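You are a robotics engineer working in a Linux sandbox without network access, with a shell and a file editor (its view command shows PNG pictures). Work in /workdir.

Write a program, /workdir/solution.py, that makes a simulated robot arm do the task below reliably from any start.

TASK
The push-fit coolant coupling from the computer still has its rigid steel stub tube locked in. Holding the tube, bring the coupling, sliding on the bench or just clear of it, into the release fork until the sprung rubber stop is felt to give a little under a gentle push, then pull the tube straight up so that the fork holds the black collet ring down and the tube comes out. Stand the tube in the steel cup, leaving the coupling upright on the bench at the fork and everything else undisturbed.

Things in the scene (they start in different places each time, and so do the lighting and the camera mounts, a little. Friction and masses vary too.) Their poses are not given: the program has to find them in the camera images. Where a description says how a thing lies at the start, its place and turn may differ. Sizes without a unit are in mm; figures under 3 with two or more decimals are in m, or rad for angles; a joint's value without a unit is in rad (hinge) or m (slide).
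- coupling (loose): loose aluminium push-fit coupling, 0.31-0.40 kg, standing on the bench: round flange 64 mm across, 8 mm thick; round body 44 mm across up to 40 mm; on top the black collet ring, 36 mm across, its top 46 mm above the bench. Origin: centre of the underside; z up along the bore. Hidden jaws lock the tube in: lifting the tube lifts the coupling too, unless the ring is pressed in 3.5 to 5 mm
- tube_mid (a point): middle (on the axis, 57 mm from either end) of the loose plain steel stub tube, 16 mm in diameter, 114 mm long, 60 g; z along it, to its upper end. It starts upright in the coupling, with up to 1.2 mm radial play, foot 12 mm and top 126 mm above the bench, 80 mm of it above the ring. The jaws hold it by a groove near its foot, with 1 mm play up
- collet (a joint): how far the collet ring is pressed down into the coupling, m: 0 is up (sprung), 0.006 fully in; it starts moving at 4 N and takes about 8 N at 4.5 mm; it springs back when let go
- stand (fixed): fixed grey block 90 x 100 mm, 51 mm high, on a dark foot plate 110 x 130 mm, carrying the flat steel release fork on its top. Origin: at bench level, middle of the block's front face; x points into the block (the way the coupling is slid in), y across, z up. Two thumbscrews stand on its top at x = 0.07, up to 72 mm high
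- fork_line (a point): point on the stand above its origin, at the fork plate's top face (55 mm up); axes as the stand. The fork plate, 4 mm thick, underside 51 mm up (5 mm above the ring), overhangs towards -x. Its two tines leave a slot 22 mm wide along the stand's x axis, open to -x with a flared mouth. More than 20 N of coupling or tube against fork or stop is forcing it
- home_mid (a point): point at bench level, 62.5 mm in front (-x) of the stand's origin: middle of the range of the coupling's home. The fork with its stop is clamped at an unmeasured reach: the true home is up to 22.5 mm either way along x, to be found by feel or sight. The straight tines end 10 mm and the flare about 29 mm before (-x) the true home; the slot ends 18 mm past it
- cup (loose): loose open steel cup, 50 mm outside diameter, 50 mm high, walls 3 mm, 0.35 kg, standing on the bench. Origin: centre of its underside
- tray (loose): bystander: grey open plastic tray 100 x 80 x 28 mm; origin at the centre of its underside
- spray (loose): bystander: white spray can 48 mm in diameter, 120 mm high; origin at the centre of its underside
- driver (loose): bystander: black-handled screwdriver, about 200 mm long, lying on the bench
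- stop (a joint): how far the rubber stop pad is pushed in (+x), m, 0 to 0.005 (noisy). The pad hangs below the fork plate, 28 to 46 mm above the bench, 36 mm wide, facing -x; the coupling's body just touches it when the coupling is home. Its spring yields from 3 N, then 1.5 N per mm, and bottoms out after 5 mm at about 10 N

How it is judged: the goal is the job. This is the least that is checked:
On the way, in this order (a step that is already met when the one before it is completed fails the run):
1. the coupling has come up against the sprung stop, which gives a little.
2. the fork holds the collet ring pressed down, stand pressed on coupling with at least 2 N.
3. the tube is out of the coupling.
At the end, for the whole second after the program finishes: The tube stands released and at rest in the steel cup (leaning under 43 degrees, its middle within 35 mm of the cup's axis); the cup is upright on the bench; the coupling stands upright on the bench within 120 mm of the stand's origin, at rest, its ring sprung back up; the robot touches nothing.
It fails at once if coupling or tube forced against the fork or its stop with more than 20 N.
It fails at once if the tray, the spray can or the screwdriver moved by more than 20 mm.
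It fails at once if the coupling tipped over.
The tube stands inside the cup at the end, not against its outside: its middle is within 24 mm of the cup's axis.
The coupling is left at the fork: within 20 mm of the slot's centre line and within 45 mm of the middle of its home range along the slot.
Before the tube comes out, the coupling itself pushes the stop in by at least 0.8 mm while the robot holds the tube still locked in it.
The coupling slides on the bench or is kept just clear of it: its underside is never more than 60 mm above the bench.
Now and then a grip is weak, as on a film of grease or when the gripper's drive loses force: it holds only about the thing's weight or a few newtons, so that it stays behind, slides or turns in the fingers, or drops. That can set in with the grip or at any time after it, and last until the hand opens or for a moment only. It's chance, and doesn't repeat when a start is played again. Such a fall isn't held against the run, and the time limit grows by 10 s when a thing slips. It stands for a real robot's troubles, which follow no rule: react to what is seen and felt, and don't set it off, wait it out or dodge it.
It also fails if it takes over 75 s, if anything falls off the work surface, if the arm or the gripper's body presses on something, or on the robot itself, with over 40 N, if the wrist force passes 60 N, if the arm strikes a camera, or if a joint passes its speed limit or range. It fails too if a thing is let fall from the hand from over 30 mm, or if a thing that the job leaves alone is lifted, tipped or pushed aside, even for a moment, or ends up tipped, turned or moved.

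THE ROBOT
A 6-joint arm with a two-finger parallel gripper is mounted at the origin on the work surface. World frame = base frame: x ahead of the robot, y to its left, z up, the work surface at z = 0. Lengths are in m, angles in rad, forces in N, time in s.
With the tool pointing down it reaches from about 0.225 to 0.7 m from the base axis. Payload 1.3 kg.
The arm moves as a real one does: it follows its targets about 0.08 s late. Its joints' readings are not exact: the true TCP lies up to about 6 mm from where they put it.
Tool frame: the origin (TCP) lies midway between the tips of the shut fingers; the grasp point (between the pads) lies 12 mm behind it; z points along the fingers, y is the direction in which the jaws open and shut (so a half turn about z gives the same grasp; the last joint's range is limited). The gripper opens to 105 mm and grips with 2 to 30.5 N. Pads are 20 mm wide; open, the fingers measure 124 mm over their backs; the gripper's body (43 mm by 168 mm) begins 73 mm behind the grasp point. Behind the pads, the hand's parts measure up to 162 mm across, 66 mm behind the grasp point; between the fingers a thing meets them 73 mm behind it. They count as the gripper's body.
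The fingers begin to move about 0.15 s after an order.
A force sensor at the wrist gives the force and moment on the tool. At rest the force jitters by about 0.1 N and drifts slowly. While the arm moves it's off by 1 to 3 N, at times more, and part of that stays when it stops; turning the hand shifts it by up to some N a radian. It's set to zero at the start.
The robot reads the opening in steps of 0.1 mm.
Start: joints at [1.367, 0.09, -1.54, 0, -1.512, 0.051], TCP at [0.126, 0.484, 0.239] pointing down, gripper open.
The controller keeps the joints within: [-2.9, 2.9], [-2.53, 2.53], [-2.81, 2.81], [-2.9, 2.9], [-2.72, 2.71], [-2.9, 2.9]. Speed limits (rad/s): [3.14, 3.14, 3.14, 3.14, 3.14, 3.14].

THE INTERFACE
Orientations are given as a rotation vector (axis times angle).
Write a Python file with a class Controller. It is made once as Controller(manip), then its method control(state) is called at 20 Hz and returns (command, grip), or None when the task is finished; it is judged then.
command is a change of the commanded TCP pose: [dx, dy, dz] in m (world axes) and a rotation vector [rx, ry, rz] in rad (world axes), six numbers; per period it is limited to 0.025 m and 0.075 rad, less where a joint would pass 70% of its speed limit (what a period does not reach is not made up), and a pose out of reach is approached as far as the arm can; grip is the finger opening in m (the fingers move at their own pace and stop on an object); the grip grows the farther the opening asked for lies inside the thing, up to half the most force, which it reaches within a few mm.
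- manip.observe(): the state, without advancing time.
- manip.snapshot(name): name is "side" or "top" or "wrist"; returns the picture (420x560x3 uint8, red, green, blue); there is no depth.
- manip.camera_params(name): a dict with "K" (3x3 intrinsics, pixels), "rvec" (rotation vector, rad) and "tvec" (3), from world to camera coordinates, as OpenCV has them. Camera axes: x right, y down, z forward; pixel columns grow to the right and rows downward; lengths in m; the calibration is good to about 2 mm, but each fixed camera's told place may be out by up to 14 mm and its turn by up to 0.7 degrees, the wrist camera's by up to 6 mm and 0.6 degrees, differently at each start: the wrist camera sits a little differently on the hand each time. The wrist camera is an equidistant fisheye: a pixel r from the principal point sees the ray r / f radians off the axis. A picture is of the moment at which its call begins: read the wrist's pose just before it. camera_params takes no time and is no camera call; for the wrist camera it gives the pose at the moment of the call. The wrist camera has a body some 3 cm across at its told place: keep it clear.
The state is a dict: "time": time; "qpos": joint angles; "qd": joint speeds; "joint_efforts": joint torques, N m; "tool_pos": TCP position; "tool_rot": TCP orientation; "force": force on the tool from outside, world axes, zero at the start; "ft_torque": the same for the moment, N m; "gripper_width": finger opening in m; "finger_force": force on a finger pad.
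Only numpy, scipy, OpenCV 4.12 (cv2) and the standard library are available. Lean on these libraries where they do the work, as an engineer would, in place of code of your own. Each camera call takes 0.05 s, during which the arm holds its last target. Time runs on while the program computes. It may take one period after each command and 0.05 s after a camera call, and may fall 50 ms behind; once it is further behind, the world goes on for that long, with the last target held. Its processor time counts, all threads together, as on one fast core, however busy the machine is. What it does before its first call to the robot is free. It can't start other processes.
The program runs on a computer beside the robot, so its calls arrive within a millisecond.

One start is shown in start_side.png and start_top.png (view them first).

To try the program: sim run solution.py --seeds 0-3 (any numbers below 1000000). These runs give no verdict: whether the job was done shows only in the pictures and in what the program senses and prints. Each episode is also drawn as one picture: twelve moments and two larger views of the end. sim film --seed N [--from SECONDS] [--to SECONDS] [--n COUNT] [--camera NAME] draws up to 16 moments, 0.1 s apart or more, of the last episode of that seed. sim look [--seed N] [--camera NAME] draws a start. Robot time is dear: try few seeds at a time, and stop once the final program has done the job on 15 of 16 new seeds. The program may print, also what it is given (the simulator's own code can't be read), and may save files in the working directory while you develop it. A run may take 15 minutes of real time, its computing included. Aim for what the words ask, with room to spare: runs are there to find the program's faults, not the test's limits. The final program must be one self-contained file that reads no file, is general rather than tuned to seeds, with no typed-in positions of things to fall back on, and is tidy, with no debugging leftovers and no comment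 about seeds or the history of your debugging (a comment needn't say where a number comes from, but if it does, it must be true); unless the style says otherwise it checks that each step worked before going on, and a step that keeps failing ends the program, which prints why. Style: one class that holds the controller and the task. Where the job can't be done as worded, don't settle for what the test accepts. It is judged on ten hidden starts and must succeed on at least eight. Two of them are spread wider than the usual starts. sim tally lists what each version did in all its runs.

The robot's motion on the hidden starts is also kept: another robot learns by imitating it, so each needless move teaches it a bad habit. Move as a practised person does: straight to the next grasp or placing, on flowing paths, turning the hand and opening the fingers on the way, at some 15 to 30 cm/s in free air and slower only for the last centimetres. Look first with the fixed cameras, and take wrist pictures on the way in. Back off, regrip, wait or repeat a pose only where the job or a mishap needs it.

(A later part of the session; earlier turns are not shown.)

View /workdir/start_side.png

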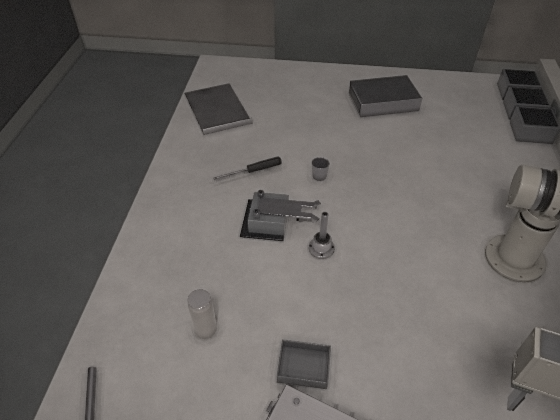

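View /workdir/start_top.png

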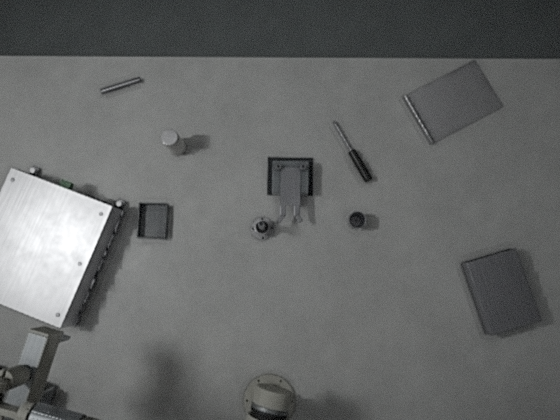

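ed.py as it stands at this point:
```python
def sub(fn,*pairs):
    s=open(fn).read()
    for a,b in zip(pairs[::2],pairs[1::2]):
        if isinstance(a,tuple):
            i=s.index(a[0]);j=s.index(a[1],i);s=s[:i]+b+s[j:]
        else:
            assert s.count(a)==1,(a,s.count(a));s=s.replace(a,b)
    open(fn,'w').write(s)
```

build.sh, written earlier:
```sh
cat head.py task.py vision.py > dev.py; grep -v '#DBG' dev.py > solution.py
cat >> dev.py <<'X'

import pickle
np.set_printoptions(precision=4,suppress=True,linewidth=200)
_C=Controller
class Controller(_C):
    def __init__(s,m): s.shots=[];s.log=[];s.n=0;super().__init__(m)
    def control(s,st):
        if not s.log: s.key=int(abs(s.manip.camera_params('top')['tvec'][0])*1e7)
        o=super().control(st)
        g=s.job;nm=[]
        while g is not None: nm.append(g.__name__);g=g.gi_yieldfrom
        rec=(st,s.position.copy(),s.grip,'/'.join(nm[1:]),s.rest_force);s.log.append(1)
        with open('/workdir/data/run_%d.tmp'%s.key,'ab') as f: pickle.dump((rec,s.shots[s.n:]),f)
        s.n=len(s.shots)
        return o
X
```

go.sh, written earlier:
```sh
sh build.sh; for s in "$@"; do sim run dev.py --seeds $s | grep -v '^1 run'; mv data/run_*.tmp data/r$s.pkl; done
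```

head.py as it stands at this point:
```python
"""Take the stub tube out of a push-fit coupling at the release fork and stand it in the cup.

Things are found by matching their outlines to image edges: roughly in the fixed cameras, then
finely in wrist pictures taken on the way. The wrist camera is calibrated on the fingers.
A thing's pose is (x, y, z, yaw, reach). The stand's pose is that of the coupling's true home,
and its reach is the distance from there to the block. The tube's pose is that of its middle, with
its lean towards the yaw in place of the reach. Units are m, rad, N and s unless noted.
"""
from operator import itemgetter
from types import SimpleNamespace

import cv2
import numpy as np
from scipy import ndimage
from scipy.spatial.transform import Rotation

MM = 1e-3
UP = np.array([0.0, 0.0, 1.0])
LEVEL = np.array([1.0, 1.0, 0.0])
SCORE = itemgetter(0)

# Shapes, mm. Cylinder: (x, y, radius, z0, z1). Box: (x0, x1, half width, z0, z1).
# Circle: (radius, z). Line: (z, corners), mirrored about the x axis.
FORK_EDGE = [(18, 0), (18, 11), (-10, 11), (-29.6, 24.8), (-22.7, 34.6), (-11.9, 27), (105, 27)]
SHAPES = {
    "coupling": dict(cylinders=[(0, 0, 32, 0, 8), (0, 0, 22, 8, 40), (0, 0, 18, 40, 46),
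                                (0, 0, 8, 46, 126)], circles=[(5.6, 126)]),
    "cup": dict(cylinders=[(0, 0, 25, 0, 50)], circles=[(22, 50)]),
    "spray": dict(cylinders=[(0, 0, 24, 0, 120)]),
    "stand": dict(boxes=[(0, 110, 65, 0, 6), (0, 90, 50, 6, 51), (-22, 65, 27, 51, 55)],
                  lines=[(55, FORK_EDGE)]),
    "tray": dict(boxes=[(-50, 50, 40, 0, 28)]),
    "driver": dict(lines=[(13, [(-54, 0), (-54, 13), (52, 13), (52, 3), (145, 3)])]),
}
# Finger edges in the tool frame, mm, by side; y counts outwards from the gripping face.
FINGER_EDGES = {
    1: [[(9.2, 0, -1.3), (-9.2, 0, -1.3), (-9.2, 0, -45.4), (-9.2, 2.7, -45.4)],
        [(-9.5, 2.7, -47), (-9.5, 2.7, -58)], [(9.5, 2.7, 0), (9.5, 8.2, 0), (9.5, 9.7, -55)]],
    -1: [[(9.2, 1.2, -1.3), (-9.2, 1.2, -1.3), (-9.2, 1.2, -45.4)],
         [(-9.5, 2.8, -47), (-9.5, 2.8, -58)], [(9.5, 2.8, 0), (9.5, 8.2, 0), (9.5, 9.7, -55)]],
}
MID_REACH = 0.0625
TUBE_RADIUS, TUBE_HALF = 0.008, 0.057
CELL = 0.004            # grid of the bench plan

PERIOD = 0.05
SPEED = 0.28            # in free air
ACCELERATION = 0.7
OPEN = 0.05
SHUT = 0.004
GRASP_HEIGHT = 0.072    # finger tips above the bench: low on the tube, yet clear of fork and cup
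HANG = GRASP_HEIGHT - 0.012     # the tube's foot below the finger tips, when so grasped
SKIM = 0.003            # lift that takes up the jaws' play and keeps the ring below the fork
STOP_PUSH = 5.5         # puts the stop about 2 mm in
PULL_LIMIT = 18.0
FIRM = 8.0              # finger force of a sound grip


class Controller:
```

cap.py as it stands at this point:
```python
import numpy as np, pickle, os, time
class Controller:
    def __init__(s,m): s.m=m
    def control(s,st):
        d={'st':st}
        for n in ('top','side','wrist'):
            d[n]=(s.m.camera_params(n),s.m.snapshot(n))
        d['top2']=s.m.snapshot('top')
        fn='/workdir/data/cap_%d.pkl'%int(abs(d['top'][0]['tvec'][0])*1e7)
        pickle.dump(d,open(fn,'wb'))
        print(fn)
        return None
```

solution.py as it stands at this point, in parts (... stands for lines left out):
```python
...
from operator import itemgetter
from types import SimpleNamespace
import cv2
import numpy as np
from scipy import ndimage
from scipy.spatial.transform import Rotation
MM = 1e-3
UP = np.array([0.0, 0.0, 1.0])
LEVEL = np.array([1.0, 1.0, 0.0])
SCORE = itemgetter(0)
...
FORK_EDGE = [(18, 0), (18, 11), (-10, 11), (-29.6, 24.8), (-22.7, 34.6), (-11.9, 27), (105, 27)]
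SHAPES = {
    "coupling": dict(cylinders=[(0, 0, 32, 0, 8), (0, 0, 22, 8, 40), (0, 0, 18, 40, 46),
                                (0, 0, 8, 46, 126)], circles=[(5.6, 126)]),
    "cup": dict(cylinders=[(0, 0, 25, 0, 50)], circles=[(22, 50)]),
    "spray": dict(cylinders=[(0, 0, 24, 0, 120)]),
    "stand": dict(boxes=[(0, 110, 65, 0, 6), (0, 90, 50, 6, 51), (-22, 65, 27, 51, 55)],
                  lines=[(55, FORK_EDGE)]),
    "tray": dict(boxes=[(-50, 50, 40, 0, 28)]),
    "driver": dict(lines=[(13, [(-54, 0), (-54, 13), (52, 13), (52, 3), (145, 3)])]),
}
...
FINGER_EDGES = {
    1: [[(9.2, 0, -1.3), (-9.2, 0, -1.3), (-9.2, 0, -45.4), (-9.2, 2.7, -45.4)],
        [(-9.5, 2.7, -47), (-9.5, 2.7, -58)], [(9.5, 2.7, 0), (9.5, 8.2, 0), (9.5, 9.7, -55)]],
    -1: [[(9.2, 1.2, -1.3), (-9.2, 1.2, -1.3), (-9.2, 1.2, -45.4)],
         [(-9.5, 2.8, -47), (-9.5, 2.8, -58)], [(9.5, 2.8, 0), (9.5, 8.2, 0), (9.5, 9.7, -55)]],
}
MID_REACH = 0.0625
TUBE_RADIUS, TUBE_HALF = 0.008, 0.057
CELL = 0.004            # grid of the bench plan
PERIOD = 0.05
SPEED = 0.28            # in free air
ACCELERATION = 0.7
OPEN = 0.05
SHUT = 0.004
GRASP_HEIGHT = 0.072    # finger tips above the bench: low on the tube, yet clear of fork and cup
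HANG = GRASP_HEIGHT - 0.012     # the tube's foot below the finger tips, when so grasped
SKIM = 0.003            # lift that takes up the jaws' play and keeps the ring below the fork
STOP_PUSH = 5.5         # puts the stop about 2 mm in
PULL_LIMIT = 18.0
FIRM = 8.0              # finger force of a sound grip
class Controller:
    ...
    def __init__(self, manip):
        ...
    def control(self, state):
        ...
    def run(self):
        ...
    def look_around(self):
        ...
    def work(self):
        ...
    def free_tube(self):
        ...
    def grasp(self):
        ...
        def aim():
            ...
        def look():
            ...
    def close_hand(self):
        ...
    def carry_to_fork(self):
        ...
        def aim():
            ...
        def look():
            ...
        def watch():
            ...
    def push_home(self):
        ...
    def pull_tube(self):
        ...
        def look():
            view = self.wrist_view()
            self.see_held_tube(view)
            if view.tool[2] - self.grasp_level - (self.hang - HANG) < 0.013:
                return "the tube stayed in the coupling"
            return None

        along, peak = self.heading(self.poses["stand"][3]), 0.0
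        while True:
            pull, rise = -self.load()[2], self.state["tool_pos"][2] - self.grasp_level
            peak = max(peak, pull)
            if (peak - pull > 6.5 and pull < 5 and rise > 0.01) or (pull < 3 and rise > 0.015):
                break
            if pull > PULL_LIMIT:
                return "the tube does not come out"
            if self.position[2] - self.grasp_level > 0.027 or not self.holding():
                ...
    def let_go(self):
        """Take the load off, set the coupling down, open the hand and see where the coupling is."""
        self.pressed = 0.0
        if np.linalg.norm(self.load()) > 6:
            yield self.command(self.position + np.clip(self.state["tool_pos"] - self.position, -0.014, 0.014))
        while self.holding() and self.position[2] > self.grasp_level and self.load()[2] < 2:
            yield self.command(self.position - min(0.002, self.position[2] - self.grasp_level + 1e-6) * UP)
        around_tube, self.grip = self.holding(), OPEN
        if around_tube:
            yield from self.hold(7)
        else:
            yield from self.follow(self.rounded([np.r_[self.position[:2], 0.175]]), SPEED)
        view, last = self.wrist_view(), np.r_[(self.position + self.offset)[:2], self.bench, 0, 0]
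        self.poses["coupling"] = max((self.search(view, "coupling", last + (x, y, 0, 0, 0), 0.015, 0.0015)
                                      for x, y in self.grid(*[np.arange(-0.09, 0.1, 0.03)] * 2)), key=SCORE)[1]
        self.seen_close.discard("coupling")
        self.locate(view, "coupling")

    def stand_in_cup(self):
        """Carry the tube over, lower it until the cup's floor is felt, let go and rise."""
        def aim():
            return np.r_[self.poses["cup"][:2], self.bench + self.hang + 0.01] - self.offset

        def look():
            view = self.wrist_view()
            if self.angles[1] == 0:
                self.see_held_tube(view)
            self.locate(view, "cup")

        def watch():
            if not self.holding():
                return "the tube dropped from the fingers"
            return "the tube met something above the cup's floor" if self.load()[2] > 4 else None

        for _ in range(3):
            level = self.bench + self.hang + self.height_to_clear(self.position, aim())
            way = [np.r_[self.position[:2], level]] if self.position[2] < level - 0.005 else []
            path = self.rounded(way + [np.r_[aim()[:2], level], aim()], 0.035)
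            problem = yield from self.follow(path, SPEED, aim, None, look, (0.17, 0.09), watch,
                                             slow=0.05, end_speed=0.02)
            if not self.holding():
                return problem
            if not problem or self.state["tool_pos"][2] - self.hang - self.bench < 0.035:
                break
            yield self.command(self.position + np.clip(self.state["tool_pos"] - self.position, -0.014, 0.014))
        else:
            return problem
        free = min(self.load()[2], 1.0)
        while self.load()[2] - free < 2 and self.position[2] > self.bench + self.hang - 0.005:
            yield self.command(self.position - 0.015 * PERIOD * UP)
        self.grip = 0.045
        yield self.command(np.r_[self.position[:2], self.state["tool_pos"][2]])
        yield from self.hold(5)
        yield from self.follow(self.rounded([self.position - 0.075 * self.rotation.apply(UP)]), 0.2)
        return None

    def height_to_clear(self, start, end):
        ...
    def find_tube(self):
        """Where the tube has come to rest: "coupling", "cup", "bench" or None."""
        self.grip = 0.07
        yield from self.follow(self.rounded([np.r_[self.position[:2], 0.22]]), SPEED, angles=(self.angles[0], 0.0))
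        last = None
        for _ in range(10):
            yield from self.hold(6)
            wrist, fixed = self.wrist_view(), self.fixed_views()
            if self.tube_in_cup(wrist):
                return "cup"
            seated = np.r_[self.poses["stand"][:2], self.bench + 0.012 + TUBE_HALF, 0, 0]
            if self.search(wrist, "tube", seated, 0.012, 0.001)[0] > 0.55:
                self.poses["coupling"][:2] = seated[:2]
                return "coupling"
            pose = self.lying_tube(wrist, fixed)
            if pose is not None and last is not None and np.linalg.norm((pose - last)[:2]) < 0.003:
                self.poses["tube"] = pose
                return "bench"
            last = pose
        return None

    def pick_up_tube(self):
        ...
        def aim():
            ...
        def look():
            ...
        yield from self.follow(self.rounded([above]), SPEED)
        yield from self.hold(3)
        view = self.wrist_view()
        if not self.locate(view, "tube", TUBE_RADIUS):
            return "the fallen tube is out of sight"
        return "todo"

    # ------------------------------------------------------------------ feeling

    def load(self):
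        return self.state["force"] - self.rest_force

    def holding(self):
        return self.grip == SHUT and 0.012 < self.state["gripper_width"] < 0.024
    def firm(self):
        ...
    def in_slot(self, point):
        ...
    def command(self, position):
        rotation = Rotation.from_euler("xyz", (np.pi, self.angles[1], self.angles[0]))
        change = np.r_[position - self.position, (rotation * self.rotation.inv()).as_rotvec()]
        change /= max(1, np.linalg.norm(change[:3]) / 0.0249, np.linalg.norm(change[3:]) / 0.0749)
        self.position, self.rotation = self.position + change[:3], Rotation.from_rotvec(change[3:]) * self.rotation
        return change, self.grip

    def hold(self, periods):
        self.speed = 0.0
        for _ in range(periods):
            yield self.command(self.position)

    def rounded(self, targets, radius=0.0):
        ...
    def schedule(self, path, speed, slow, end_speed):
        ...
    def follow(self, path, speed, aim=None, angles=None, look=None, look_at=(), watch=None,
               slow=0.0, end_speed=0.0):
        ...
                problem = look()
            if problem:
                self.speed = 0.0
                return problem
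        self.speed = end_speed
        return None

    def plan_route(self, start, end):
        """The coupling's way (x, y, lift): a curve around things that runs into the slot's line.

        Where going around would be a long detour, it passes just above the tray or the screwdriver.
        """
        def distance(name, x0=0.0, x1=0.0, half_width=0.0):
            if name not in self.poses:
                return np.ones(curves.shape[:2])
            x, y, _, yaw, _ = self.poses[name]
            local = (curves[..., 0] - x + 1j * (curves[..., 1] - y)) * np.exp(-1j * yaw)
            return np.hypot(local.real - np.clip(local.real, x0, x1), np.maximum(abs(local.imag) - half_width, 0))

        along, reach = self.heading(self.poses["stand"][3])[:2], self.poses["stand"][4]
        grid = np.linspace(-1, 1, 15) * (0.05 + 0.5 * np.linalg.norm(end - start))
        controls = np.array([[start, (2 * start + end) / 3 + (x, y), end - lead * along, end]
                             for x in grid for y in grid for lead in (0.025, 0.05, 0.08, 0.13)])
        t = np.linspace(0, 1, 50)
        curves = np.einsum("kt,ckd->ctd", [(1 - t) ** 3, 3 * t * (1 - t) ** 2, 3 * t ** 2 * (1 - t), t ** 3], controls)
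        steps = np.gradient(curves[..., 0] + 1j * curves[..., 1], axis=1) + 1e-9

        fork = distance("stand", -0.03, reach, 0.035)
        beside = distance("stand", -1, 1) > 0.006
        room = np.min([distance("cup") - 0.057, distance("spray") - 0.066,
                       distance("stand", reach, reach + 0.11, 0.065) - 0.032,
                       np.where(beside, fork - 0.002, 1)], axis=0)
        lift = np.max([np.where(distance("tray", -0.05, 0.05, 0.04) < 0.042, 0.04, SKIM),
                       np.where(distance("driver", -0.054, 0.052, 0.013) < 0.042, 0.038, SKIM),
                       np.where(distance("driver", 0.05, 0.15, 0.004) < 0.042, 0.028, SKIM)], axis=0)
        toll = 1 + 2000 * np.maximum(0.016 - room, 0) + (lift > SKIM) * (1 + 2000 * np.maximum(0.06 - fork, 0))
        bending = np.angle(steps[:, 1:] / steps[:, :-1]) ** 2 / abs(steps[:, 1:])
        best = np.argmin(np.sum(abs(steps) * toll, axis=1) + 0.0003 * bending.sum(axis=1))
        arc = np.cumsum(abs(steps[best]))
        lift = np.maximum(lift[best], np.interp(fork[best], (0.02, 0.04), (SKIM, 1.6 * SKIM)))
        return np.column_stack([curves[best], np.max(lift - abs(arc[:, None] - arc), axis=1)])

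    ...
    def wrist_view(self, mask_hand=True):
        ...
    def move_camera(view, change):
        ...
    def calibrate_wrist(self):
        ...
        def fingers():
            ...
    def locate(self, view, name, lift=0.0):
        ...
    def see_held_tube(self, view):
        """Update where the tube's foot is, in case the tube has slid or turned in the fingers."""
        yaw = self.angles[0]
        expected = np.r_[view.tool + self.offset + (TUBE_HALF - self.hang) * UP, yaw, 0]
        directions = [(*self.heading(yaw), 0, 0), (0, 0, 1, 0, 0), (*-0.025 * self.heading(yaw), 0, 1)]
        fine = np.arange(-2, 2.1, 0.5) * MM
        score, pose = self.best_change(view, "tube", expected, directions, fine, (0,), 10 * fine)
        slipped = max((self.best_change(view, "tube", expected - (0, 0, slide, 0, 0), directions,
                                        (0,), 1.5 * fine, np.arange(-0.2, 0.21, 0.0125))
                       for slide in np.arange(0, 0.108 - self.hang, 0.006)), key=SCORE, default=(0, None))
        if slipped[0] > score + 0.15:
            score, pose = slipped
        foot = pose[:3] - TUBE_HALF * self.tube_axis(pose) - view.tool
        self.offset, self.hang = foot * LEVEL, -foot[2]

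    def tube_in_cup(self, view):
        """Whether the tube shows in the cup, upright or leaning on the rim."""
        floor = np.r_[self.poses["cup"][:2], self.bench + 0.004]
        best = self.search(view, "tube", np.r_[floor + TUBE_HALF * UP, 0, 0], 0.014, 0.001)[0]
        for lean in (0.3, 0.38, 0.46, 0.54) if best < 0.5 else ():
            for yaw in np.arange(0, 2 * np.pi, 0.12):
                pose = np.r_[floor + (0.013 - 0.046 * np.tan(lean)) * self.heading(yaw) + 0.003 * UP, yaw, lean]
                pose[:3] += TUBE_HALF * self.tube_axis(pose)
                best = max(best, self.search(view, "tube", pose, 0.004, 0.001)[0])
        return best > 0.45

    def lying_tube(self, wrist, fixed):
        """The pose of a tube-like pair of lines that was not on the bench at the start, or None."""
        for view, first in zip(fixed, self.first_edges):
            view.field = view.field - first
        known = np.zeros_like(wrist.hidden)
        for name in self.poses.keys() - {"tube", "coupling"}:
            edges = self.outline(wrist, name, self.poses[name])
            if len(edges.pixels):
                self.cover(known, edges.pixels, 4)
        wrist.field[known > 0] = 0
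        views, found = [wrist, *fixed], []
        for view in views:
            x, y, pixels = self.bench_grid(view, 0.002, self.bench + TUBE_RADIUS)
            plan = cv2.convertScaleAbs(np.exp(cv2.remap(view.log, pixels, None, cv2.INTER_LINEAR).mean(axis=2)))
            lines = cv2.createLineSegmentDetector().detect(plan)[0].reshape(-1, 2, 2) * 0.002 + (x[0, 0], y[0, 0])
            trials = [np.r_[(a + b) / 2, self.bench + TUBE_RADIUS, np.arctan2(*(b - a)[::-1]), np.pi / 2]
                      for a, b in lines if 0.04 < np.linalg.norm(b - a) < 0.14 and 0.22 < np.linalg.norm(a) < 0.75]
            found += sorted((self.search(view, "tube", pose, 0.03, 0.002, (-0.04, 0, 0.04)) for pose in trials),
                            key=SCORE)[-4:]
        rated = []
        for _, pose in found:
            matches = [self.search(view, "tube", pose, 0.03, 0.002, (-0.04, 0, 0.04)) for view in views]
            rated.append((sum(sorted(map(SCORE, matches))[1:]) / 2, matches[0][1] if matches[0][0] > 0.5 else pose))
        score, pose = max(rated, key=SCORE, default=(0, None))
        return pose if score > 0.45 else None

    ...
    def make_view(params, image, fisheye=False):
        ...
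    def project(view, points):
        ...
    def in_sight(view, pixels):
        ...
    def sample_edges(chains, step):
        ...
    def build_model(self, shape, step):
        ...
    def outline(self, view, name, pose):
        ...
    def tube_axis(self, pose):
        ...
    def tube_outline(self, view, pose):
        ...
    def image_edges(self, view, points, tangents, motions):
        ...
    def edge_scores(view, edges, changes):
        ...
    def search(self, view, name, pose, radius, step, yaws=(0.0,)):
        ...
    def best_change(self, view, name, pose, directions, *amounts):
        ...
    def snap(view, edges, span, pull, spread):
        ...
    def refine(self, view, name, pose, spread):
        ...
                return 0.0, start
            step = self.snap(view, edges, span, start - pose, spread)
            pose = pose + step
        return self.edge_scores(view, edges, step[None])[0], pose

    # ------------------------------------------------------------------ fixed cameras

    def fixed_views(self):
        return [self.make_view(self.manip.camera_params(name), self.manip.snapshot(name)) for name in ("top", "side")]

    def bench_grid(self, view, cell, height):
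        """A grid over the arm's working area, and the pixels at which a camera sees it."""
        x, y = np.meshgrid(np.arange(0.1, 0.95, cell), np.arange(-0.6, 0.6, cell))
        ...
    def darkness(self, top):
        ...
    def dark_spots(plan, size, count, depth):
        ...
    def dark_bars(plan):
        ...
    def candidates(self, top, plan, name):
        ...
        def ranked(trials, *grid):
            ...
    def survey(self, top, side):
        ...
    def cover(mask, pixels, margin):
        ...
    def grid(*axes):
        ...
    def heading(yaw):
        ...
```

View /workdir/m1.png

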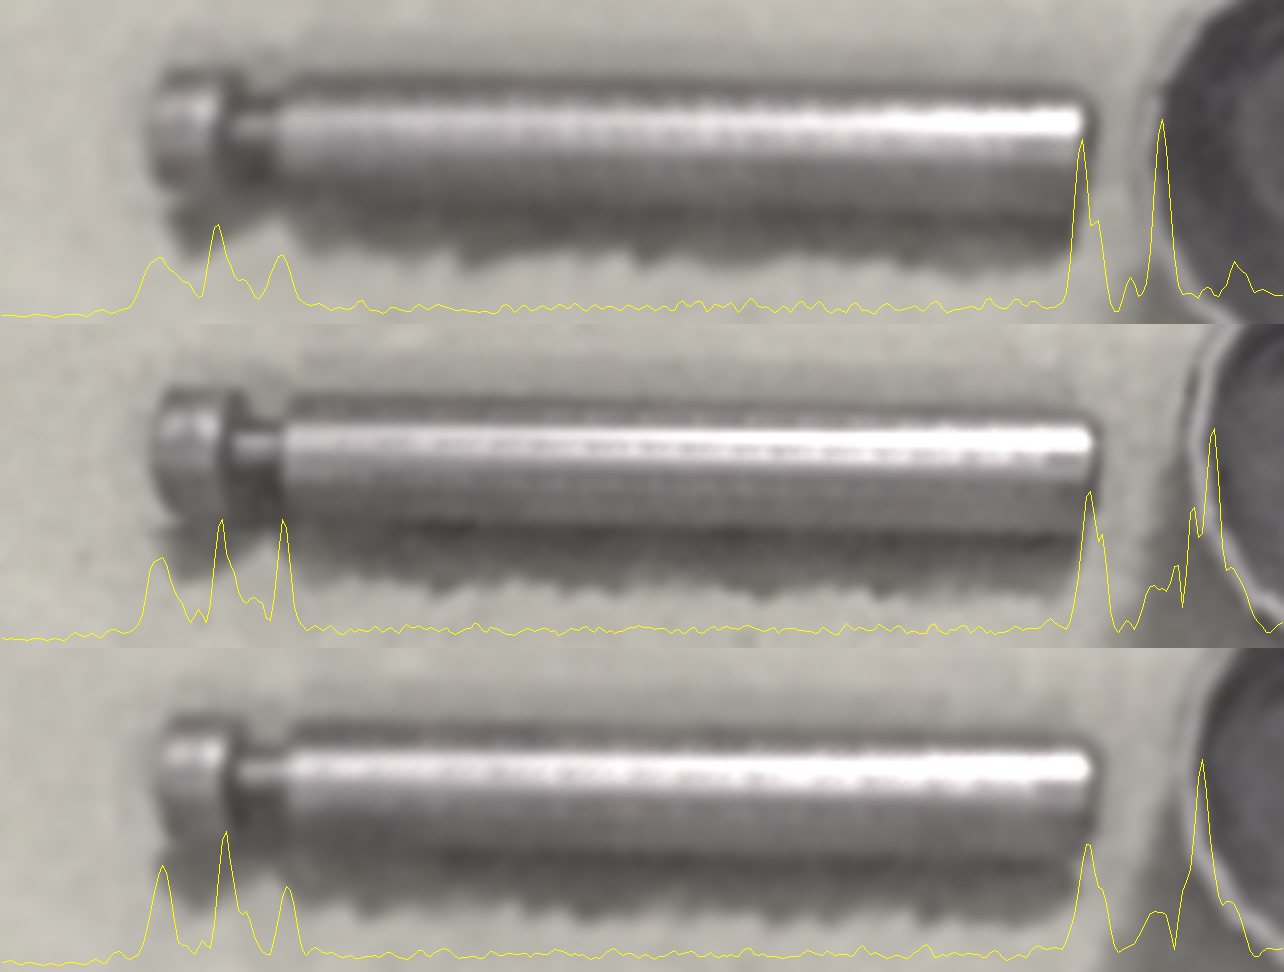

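```bash
cd /workdir; python3 - <<'E'
from ed import sub
sub('head.py',"(-22, 65, 27, 51, 55)","(-60, 65, 27, 51, 55)",
"MID_REACH = 0.0625\n",'''# Balls that cover the fingers, the gripper's body, the camera and the wrist: (x, y, z, radius), mm.
HAND = np.array([(0, y, z, 9) for y in (-24, 24) for z in (-5, -30, -55)]
                + [(0, y, -103, 26) for y in (-65, -30, 0, 30, 65)]
                + [(83, -16, -145, 22), (0, 0, -170, 50), (0, 0, -250, 55)]) * MM
MID_REACH = 0.0625
''')
sub('build.sh',("    def fixed_views","    def control(s,st)"),"")
sub('task.py',"return best > 0.45","return best > 0.52","if best < 0.5 else","if best <= 0.52 else",
("        last = None\n","    # ------------------------------------------------------------------ feeling"),'''        sightings = []
        while len(sightings) < 8 and sum(pose is None for pose in sightings) < 3:
            yield from self.hold(4)
            wrist = self.wrist_view()
            self.locate(wrist, "cup")
            if self.tube_in_cup(wrist):
                return "cup"
            seated = np.r_[self.poses["stand"][:2], self.bench + GRASP_HEIGHT - HANG + TUBE_HALF, 0, 0]
            if self.search(wrist, "tube", seated, 0.012, 0.001)[0] > 0.55:
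                self.poses["coupling"][:2] = seated[:2]
                return "coupling"
            sightings.append(self.lying_tube(wrist, self.fixed_views()))
            latest = [pose for pose in sightings[-2:] if pose is not None]
            if len(latest) == 2 and np.linalg.norm((latest[1] - latest[0])[:2]) < 0.012:
                self.poses["tube"] = latest[1]
                return "bench"
        return None

    def pick_up_tube(self):
        """Take the lying tube near its upper end with a leaning hand, then swing it upright."""
        def aim():
            pose = self.poses["tube"]
            return np.r_[pose[:2], self.bench + TUBE_RADIUS] + (self.hang - TUBE_HALF) * self.heading(pose[3])

        self.grip, self.hang, self.offset = 0.04, TUBE_HALF + 0.025, np.zeros(3)
        above = np.r_[self.poses["tube"][:2], 0.15] - 0.04 * self.heading(self.angles[0])
        yield from self.follow(self.rounded([above]), SPEED)
        if not self.see_lying_tube(self.wrist_view()):
            return "the fallen tube is out of sight"
        yaw = self.poses["tube"][3]
        take = self.choose_angles(aim(), [(yaw + turn, sign * lean) for lean in (0.5, 0.3)
                                          for turn, sign in ((0, 1), (np.pi, -1))])
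        if take is None:
            return "there is no room to take the fallen tube"
        cup = np.r_[self.poses["cup"][:2], self.bench + self.hang]
        bearing, upright = np.arctan2(cup[1], cup[0]), take[1] - np.sign(take[1]) * np.pi / 2
        inner = np.copysign(1, bearing * take[1])
        put = self.choose_angles(cup, [(bearing + side * turn, upright) for side in (inner, -inner)
                                       for turn in (1.57, 1.2, 1.9)])
        if put is None:
            return "there is no room for the leaning hand at the cup"

        back = np.cos(take[1]) * UP + np.sin(take[1]) * self.heading(take[0])
        yield from self.follow(self.rounded([aim() + 0.13 * back]), SPEED, angles=take)
        self.see_lying_tube(self.wrist_view())
        if np.cos(self.poses["tube"][3] - yaw) < 0.98:
            return "the fallen tube has moved"
        self.rest_force = self.state["force"]
        if (yield from self.follow(self.rounded([aim()]), 0.15, watch=lambda: self.load()[2] > 5, slow=0.04)):
            yield self.relax()
        problem = yield from self.close_hand()
        if problem:
            return problem
        yield from self.follow(self.rounded([self.position + 0.13 * UP]), SPEED, end_speed=0.12)
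        over = [np.r_[point[:2], 0.23] for point in (self.position, cup)]
        problem = yield from self.follow(self.rounded(over, 0.04), SPEED, angles=put,
                                         watch=lambda: None if self.holding() else "the tube dropped again")
        yield from self.hold(3)
        self.rest_force = self.state["force"]
        return problem

    def choose_angles(self, position, options):
        """The first (yaw, pitch) at which the arm reaches a point with the hand clear of everything."""
        bearing = np.arctan2(position[1], position[0])
        for yaw, pitch in options:
            twist = (yaw - bearing + np.pi) % (2 * np.pi) - np.pi
            balls = position + Rotation.from_euler("xyz", (np.pi, pitch, yaw)).apply(HAND[:, :3])
            room = min(np.min(np.maximum(gap, balls[:, 2] - height) - HAND[:, 3])
                       for gap, height in self.obstacles(balls).values())
            if abs(twist) < 2.5 and room > 0 and 0.22 < np.linalg.norm(balls[-1, :2]) < 0.69:
                return bearing + twist, pitch
        return None

''',
("        def distance(name","        along, reach"),"",
'''along, reach = self.heading(self.poses["stand"][3])[:2], self.poses["stand"][4]''','''along = self.heading(self.poses["stand"][3])[:2]''',
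("        fork = distance(","        toll = "),'''        things = self.obstacles(curves)
        fork, beside = things["fork"][0], abs((curves - end) @ (-along[1], along[0])) > 0.006
        room = np.min([things[name][0] - FLANGE_RADIUS for name in ("cup", "spray", "block")]
                      + [np.where(beside, fork - 0.002, 1)], axis=0)
        lift = np.max([np.where(things[name][0] < FLANGE_RADIUS + 0.01, things[name][1] + 0.012, SKIM)
                       for name in ("tray", "handle", "shaft")], axis=0)
''',
"    def plan_route(",'''    def obstacles(self, points):
        """For each part on the bench: its level distance from the points, and its height."""
        def distance(name, x0=0.0, x1=0.0, half_width=0.0):
            if name not in self.poses:
                return np.ones(points.shape[:-1])
            x, y, _, yaw, _ = self.poses[name]
            local = (points[..., 0] - x + 1j * (points[..., 1] - y)) * np.exp(-1j * yaw)
            return np.hypot(local.real - np.clip(local.real, x0, x1), np.maximum(abs(local.imag) - half_width, 0))

        reach = self.poses["stand"][4]
        return {"cup": (distance("cup") - 0.025, 0.05),
                "spray": (distance("spray") - 0.03, 0.12),
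                "block": (distance("stand", reach, reach + 0.11, 0.065), 0.072),
                "fork": (distance("stand", -0.03, reach, 0.035), 0.055),
                "tray": (distance("tray", -0.05, 0.05, 0.04), 0.028),
                "handle": (distance("driver", -0.054, 0.052, 0.013), 0.026),
                "shaft": (distance("driver", 0.052, 0.15, 0.004), 0.017)}

    def plan_route(''',
"    def hold(self",'''    def relax(self):
        """The command that takes the target back to where the arm really is."""
        return self.command(np.array(self.state["tool_pos"]))

    def hold(self''',
'''> 6:
            yield self.command(self.position + np.clip(self.state["tool_pos"] - self.position, -0.014, 0.014))''','''> 6:
            yield self.relax()''',
'''yield self.command(self.position + np.clip(self.state["tool_pos"] - self.position, -0.014, 0.014))''','yield self.relax()',
"    def lying_tube(",'''    def see_lying_tube(self, view):
        """Update the lying tube's pose, telling its foot by the groove; true if it was seen."""
        self.seen_close.discard("tube")
        if not self.locate(view, "tube", TUBE_RADIUS):
            return False
        pose, length, width = self.poses["tube"], np.arange(-85, 85.1, 0.5), np.arange(-9, 9.1)
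        axes = np.array([self.heading(pose[3]), self.heading(pose[3] + np.pi / 2)])
        pixels = self.project(view, pose[:3] + self.grid(length, width) @ axes * MM)
        strip = cv2.remap(view.log, np.float32(pixels.reshape(len(width), -1, 2)), None, cv2.INTER_CUBIC)
        steps = np.sqrt(ndimage.maximum_filter1d(abs(np.gradient(strip.mean(axis=2), axis=1)).mean(axis=0), 3))
        marks, plain = np.array([-57, -49, -41, 57]), np.array([-33, 41, 45, 49])
        _, shift, sign = max((np.interp(shift + sign * marks, length, steps).sum()
                              - np.interp(shift + sign * plain, length, steps).sum(), shift, sign)
                             for shift in range(-25, 26) for sign in (-1, 1))
        self.poses["tube"] = np.r_[pose[:3] + shift * MM * axes[0], pose[3] + (sign < 0) * np.pi, np.pi / 2]
        return True

    def lying_tube(''')
sub('head.py',"TUBE_RADIUS, TUBE_HALF = 0.008, 0.057\n","TUBE_RADIUS, TUBE_HALF = 0.008, 0.057\nFLANGE_RADIUS = 0.032\n")
E
sh go.sh 3; python3 show.py 3 | tail -9; python3 show.py 3 13 30 5
```

```text
seed 3: ran (23.86 s, 1.81 s of it while the program computed)
  peaks (forces smoothed over 0.04 s; joint_speed as a share of its limit): {'wrist_N': 11.6, 'joint_speed': 0.35}
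  printed:
    stand [0.66] tray [0.63, 0.42] cup [0.75, 0.53] coupling [0.63, 0.2] driver [0.77] spray [0.65, 0.35] mount [-1.2008 -1.4752  2.0263 -2.2927  0.777   2.052 ] 0.8997802938486114
    push 6.2 depth 1.8 touch -1.1 line 0.0 side -0.4 [-1.1696 -1.2993 -0.    ] 7.5833
    peak 12.3 rise 14.4 [ 0.0474 -0.0843 -1.1103] 8.2833
    held 0.55 0.56 [  0.0139   0.6248  -3.       0.     -25.    ]
    Mishap: the tube dropped from the fingers.
    in cup 0.36
    lying [(0.76, array([ 0.4727,  0.2295, -1.0508])), (0.75, array([0.4723, 0.2298, 2.0688])), (0.74, array([ 0.4772,  0.231 , -1.0421])), (0.74, array([ 0.4702,  0.2281, -1.0409])), (0.74, array([0.472 , 0.2294, 2.0808]))]
    in cup 0.40
    lying [(0.74, array([ 0.4727,  0.2295, -1.0519])), (0.74, array([0.4722, 0.229 , 2.0805])), (0.73, array([ 0.4719,  0.2294, -1.0654])), (0.73, array([0.4728, 0.2288, 2.0712])), (0.71, array([0.473 , 0.2287, 2.093 ]))]
    floor -3.8 [0.2024 0.5177 0.1412] 21.5083
    in cup 0.59
    The tube stands in the cup.
seed 3 drawn, picture: /workdir/pics/film_30_3.png
5.33 [513.7   5.5  70.4] stan 0.68 [578.7  58.2  -4.2  -0.3  80.1] coup 0.44 [513.6   3.9  -2.4]
5.58 [520.6  44.4  71.1] stan 0.70 [579.   58.6  -4.2 -11.6  79.2] coup 0.52 [519.5  43.1  -1.8]
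8.63 [578.5  59.6 110.8] tube 0.55 [577.4  60.7 107.8]
10.53 [479.7 228.7 220.2] cup 0.78 [433.3 314.   -4.2]
11.55 [480.  228.6 220.6] cup 0.78 [433.3 314.   -4.2]
13.06 [472.  190.4 151.8] tube 0.71 [470.5 227.8   3.8]
14.31 [428.1 298.9 119. ] tube 0.38 [479.5 228.6   3.7]
19.81 [433.9 314.2 185.8] 
22.51 [471.6 262.  109.7] 
13.26 472.2 189.4 150.7 | -2.9 6.5 -2.6 | F -0.0 -0.7 -0.7 | T -0.03 -0.02 w 40.0 0.0 work/pick
13.51 465.6 204.1 147.5 | -6.3 17.0 -6.6 | F 0.8 0.1 -0.8 | T 0.04 -0.00 w 40.0 0.0 work/pick
13.76 452.5 240.5 138.5 | -9.7 21.9 -9.5 | F -0.5 -1.1 0.7 | T 0.14 0.05 w 40.0 0.0 work/pick
14.01 437.5 280.7 128.5 | -6.3 10.9 -7.8 | F -0.9 0.3 -0.1 | T 0.22 0.13 w 40.0 0.0 work/pick
14.26 428.3 297.5 119.3 | -1.0 3.8 -1.5 | F -0.2 0.2 -0.7 | T 0.21 0.13 w 40.0 0.0 work/pick
14.56 430.0 301.1 115.8 | 4.6 -9.8 -14.7 | F -0.5 0.1 0.7 | T 0.21 0.12 w 40.0 0.0 work/pick
14.81 441.3 282.9 86.6 | 6.2 -9.4 -15.2 | F -0.0 -0.4 0.5 | T 0.20 0.12 w 40.0 0.0 work/pick
15.06 454.3 264.3 56.5 | 6.1 -8.6 -14.7 | F -0.6 -0.7 0.2 | T 0.21 0.12 w 40.0 0.0 work/pick
15.31 465.9 247.7 29.1 | 4.6 -6.0 -10.5 | F -0.7 -0.2 0.2 | T 0.21 0.13 w 40.0 0.0 work/pick
15.56 475.0 235.3 8.3 | 1.9 -2.5 -4.6 | F 0.2 -0.5 -0.1 | T 0.21 0.11 w 40.0 0.0 work/pick
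15.81 476.9 232.5 3.7 | 0.0 0.3 0.1 | F -0.1 -0.0 -0.0 | T 0.21 0.11 w 35.1 0.0 work/pick
16.06 476.4 231.8 3.9 | 0.6 1.0 13.1 | F -0.7 -0.2 -1.7 | T 0.26 0.15 w 15.4 15.2 work/pick
16.31 475.0 230.2 36.2 | 2.0 2.7 34.1 | F -0.2 -0.3 -0.6 | T 0.27 0.15 w 15.4 15.2 work/pick
16.56 476.6 231.1 101.7 | 0.4 1.8 25.4 | F -0.0 -0.3 -0.2 | T 0.23 0.14 w 15.4 15.2 work/pick
16.81 476.3 232.9 137.3 | 0.6 -0.1 8.6 | F -0.6 0.3 -1.3 | T 0.26 0.15 w 15.4 15.2 work/pick
17.06 475.4 233.4 154.4 | 1.5 -0.5 13.2 | F -0.4 0.6 -0.4 | T 0.21 0.12 w 15.4 15.2 work/pick
17.31 475.5 233.5 179.8 | 1.5 -0.5 13.1 | F -0.1 -0.2 -1.5 | T 0.10 0.07 w 15.4 15.2 work/pick
17.56 475.1 234.7 205.5 | -0.0 1.6 5.6 | F -1.0 -0.1 0.0 | T -0.04 -0.02 w 15.4 15.2 work/pick
17.81 472.3 240.3 221.7 | -1.5 4.0 0.8 | F -0.5 0.3 -0.1 | T -0.18 -0.12 w 15.4 15.2 work/pick
18.06 466.9 250.5 230.3 | -3.1 6.8 -1.4 | F -0.3 -0.3 -0.7 | T -0.30 -0.19 w 15.4 15.2 work/pick
18.31 458.4 266.5 233.3 | -5.1 10.3 -3.3 | F 0.1 0.3 0.2 | T -0.38 -0.26 w 15.4 15.2 work/pick
18.56 449.4 286.9 235.2 | -6.1 8.6 -5.2 | F 0.1 0.3 -0.8 | T -0.41 -0.30 w 15.4 15.2 work/pick
18.81 440.5 301.4 232.4 | -3.7 6.2 -2.4 | F -0.4 -0.1 -0.8 | T -0.42 -0.31 w 15.4 15.2 work/pick
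19.06 434.9 311.1 228.6 | -0.9 1.7 1.4 | F -0.2 -0.2 -0.4 | T -0.42 -0.30 w 15.4 15.2 work/pick
19.31 433.4 313.9 230.0 | -0.1 0.0 0.0 | F -0.3 -0.2 -0.6 | T -0.42 -0.31 w 15.4 15.2 work/pick
19.56 433.7 314.4 227.5 | -0.3 -0.4 -17.8 | F 0.6 0.6 0.8 | T -0.37 -0.26 w 15.4 15.2 work/stan
19.81 433.9 314.2 185.8 | -0.5 -0.3 -38.3 | F 1.7 -1.1 1.8 | T -0.38 -0.27 w 15.4 15.2 work/stan
20.11 433.3 314.0 132.2 | 0.1 -0.0 -13.3 | F 0.0 -0.2 -0.9 | T -0.44 -0.31 w 15.4 15.2 work/stan
20.36 433.6 314.1 106.0 | -0.3 -0.1 -13.0 | F -0.2 0.7 -0.1 | T -0.43 -0.30 w 15.4 15.2 work/stan
20.61 433.1 313.9 87.1 | 0.3 0.1 -1.6 | F 0.4 0.5 0.1 | T -0.43 -0.31 w 15.4 15.2 work/stan
20.86 433.3 314.0 84.0 | 0.0 -0.0 -2.2 | F 0.1 0.1 -0.1 | T -0.43 -0.30 w 15.4 15.2 work/stan
21.11 433.2 313.9 80.1 | 0.1 0.0 -2.1 | F -0.0 0.4 -0.0 | T -0.43 -0.31 w 15.4 15.2 work/stan
21.36 433.1 313.9 76.2 | 0.2 0.0 -2.0 | F 0.0 0.5 -0.0 | T -0.42 -0.30 w 15.4 15.2 work/stan
21.61 433.0 313.9 73.2 | 0.3 0.1 0.7 | F 0.2 0.3 0.1 | T -0.41 -0.31 w 15.4 15.2 work/stan
21.86 433.0 313.9 73.2 | 1.9 -2.1 2.2 | F 0.3 0.4 0.6 | T -0.35 -0.25 w 42.9 0.0 work/stan
22.11 440.1 303.5 82.0 | 12.5 -16.2 9.9 | F 0.2 0.0 -0.2 | T -0.36 -0.25 w 45.0 0.0 work/stan
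22.36 464.6 272.0 103.9 | 5.7 -9.1 4.5 | F -0.6 0.9 0.9 | T -0.35 -0.25 w 45.0 0.0 work/stan
```

```bash
cd /workdir; python3 -c "
import cv2;cv2.imwrite('m2.png',cv2.imread('m1.png')[840:])"
```

View /workdir/m2.png

View /workdir/pics/film_30_3.png

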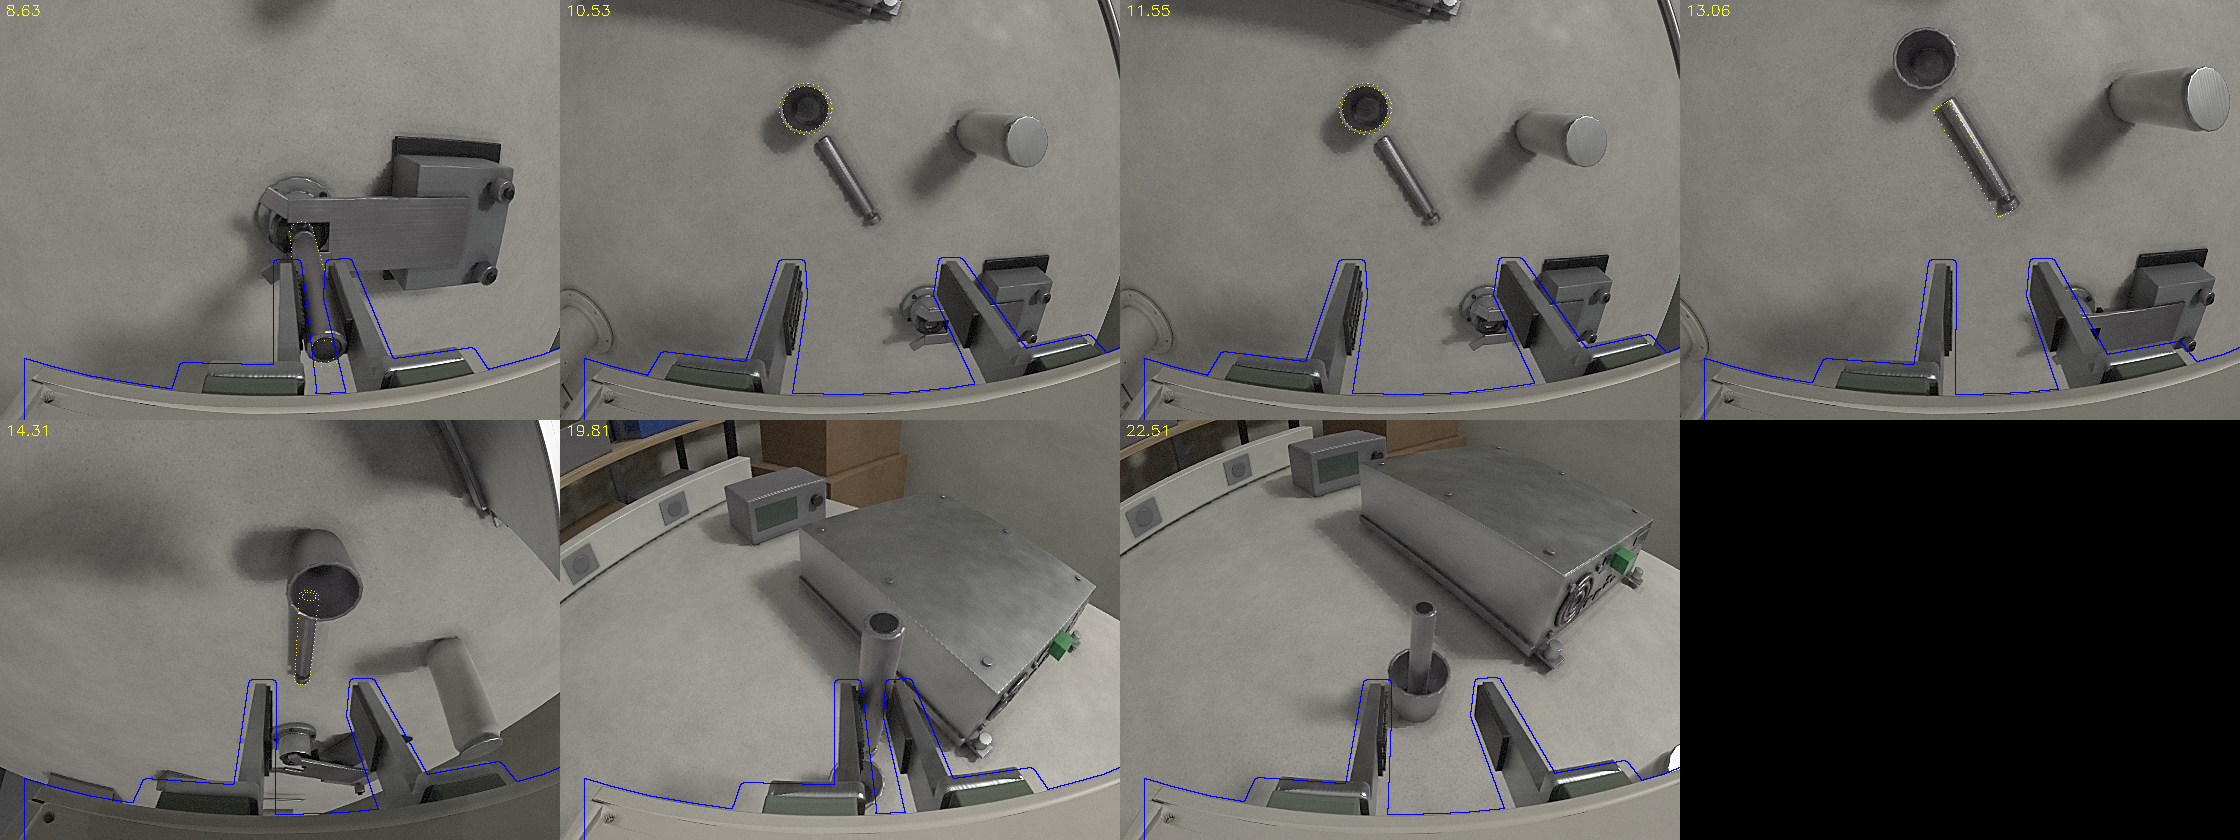

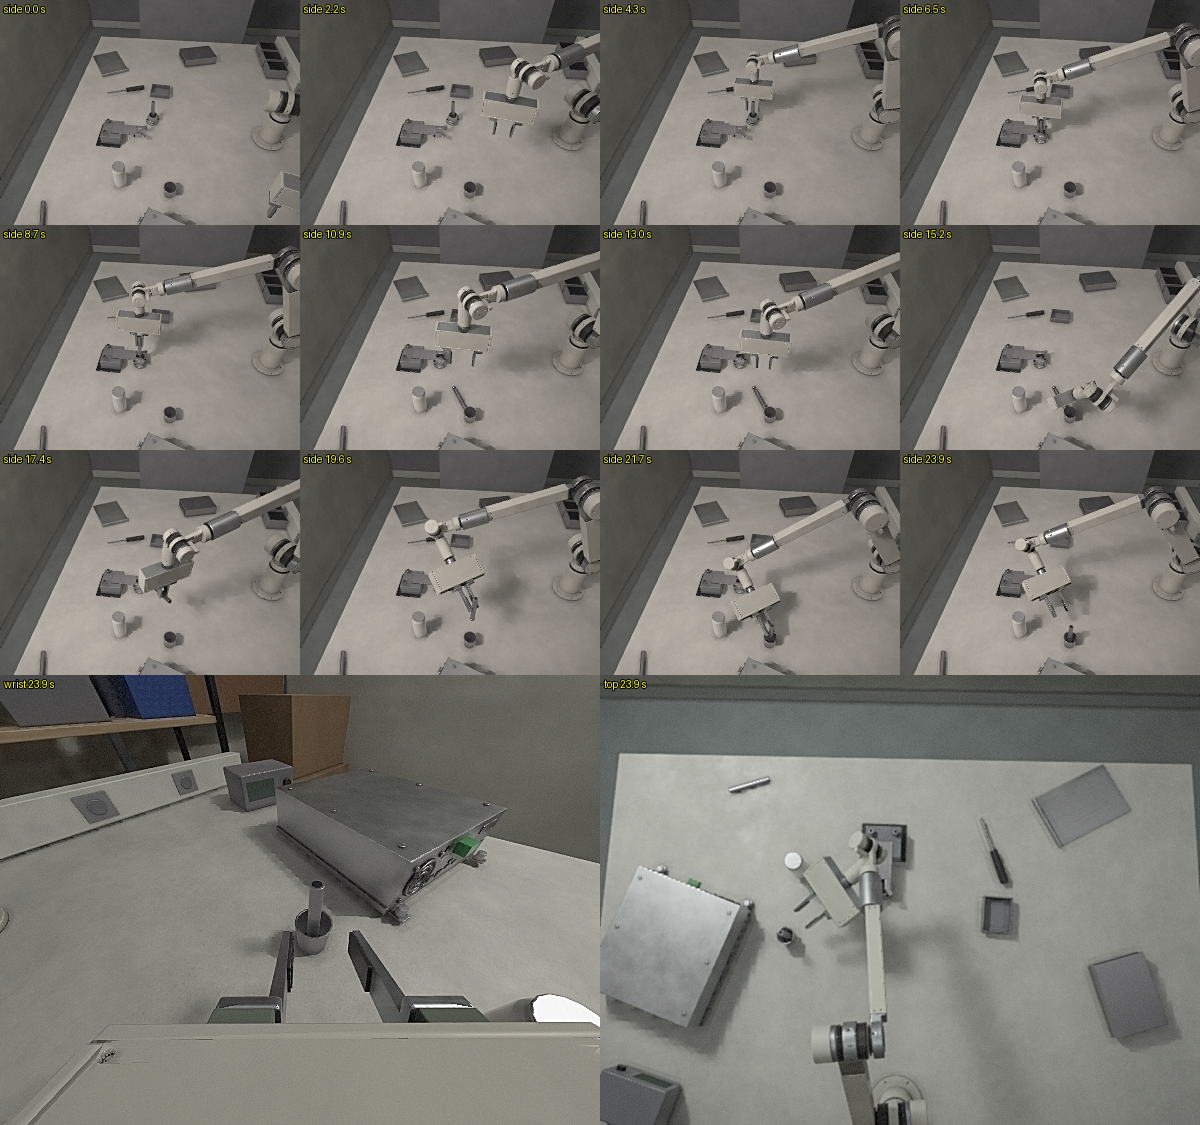

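```bash
cd /workdir; python3 - <<'E'
from ed import sub
sub('task.py',("        yield from self.follow(self.rounded([aim() + 0.13 * back])","        self.rest_force = self.state[\"force\"]\n        if (yield"),
'''        yield from self.follow(self.rounded([aim() + 0.17 * back, aim() + 0.07 * back], 0.04), SPEED,
                               angles=take, end_speed=0.1)
''',
"self.grip, self.hang, self.offset = 0.04,","self.grip, self.hang, self.offset = 0.042,",
'''            balls = position + Rotation.from_euler("xyz", (np.pi, pitch, yaw)).apply(HAND[:, :3])
            room = min(np.min(np.maximum(gap, balls[:, 2] - height) - HAND[:, 3])''','''            hand = Rotation.from_euler("xyz", (np.pi, pitch, yaw))
            balls = position + np.array([hand.apply(HAND[:, :3] - back * UP) for back in (0, 0.04, 0.08)])
            room = min(np.min(np.maximum(gap, balls[..., 2] - height) - HAND[:, 3])''',"balls[-1, :2]","balls[0, -1, :2]",
"at which the arm reaches a point with the hand clear of everything.","at which the hand gets to a point and back, clear of everything.",
"""        free = min(self.load()[2], 1.0)
        while self.load()[2] - free < 2 and self.position[2] > self.bench + self.hang - 0.005:""","""        free, lowest = min(self.load()[2], 1.0), self.bench + max(self.hang - 0.015, 0.056)
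        while self.load()[2] - free < 2 and self.position[2] > lowest:""",
"> 0.027 or not self.holding():","> 0.027 or not (self.holding() if rise > 0.008 else self.firm()):",
"np.arange(0, 0.108 - self.hang, 0.006)), key=SCORE, default=(0, None))","np.arange(0.048, 0.11, 0.006) - self.hang), key=SCORE)")
sub('build.sh',"            if int(k)<=s.k<","            if s.k>int(k) and o[1]>.03: s.k=10000\n            if int(k)<=s.k<")
E
echo "pull_tube 4 200 0.0156" > inject; sh go.sh 4;  echo "push_home 14 200 0.0156" > inject; sh go.sh 19; echo "stand_in_cup 14 4 0.02" > inject; sh go.sh 50; rm inject
```

```text
seed 4: ran (15.21 s, 0.51 s of it while the program computed)
  peaks (forces smoothed over 0.04 s; joint_speed as a share of its limit): {'wrist_N': 11.36, 'joint_speed': 0.34}
  printed:
    stand [0.7] tray [0.79, 0.4] cup [0.82, 0.46] coupling [0.56, 0.21] driver [0.77] spray [0.38, 0.32] mount [-1.7995 -0.9632 -5.3822 -0.9928  1.9036  5.8704] 0.8784101222977374
    push 6.7 depth 0.2 touch -2.8 line 0.0 side -0.4 [ 0.4661 -0.7704 -0.    ] 6.7083
    Mishap: the fingers slid on the tube.
    push 6.8 depth -0.5 touch -4.0 line 0.0 side -1.0 [-0.3226  0.0125  0.    ] 9.1583
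    peak 11.3 rise 10.8 [-0.9517  0.4686 -0.8857] 9.7083
    held 0.62 0.61 [  0.0382   0.6238  12.       0.     -25.    ]
    held 0.70 0.71 [0.     0.     0.7493 0.     0.    ]
    held 0.66 0.66 [  0.0191   0.3119   2.2464   0.     -12.5   ]
    floor 3.4 [-0.7445 -0.6644  2.7072] 12.8583
    in cup 0.72
    The tube stands in the cup.
seed 4 drawn, picture: /workdir/pics/film_31_4.png
seed 19: ran (13.23 s, 0.48 s of it while the program computed)
  peaks (forces smoothed over 0.04 s; joint_speed as a share of its limit): {'wrist_N': 12.46, 'joint_speed': 0.26}
  printed:
    stand [0.74] tray [0.78, 0.52] cup [0.73, 0.44] coupling [0.5, 0.26] driver [0.79] spray [0.55, 0.34] mount [ 1.6105  1.904   0.0947  1.5558 -5.2194 -3.7898] 0.8561526898225037
    Mishap: the grip gave way at the fork.
    push 6.3 depth -0.5 touch -3.3 line 0.0 side 0.4 [-0.211   0.0446 -0.    ] 7.9333
    peak 12.9 rise 12.6 [ 0.1637 -0.0515 -1.6646] 8.5333
    held 0.65 0.79 [-0.811  -0.9512  2.25    0.     50.    ]
    held 0.74 0.70 [-0.6083 -0.7134  0.7493  0.     37.5   ]
    held 0.69 0.75 [-0.6083 -0.7134  2.2464  0.     37.5   ]
    floor 4.9 [-0.5626 -0.135   1.5237] 10.8833
    in cup 0.65
    The tube stands in the cup.
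seed 19 drawn, picture: /workdir/pics/film_32_19.png
seed 50: ran (23.88 s, 1.58 s of it while the program computed)
  peaks (forces smoothed over 0.04 s; joint_speed as a share of its limit): {'wrist_N': 10.97, 'joint_speed': 0.37}
  printed:
    stand [0.66] tray [0.73, 0.46] cup [0.73, 0.38] coupling [0.51, 0.21] driver [0.77] spray [0.52, 0.33] mount [-0.8255 -4.5907  0.2183 -3.2666  0.2459 -4.8184] 0.9001620373033054
    push 6.4 depth 3.9 touch 0.8 line 0.0 side 0.7 [-0.1303 -0.0146 -0.    ] 8.7833
    peak 11.0 rise 14.0 [-2.1277 -0.4413 -2.2625] 9.4333
    held 0.71 0.68 [ -0.1665   0.6024   0.75     0.     -25.    ]
    Mishap: the tube dropped from the fingers.
    in cup 0.33
    lying [(0.75, array([0.5855, 0.2266, 1.7903])), (0.74, array([ 0.5852,  0.2256, -1.3362])), (0.74, array([0.5843, 0.2268, 1.8099])), (0.73, array([0.5855, 0.2249, 1.8093])), (0.73, array([ 0.5857,  0.2267, -1.3548]))]
    in cup 0.28
    lying [(0.74, array([ 0.5852,  0.2256, -1.3327])), (0.72, array([0.5883, 0.2148, 1.8099])), (0.72, array([0.5877, 0.2137, 1.8094])), (0.72, array([0.5882, 0.2134, 1.8305])), (0.56, array([ 0.3977, -0.5873, -2.6751]))]
    floor 4.0 [-0.8714 -0.5495  2.0575] 21.5333
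    in cup 0.56
    The tube stands in the cup.
seed 50 drawn, picture: /workdir/pics/film_33_50.png
```

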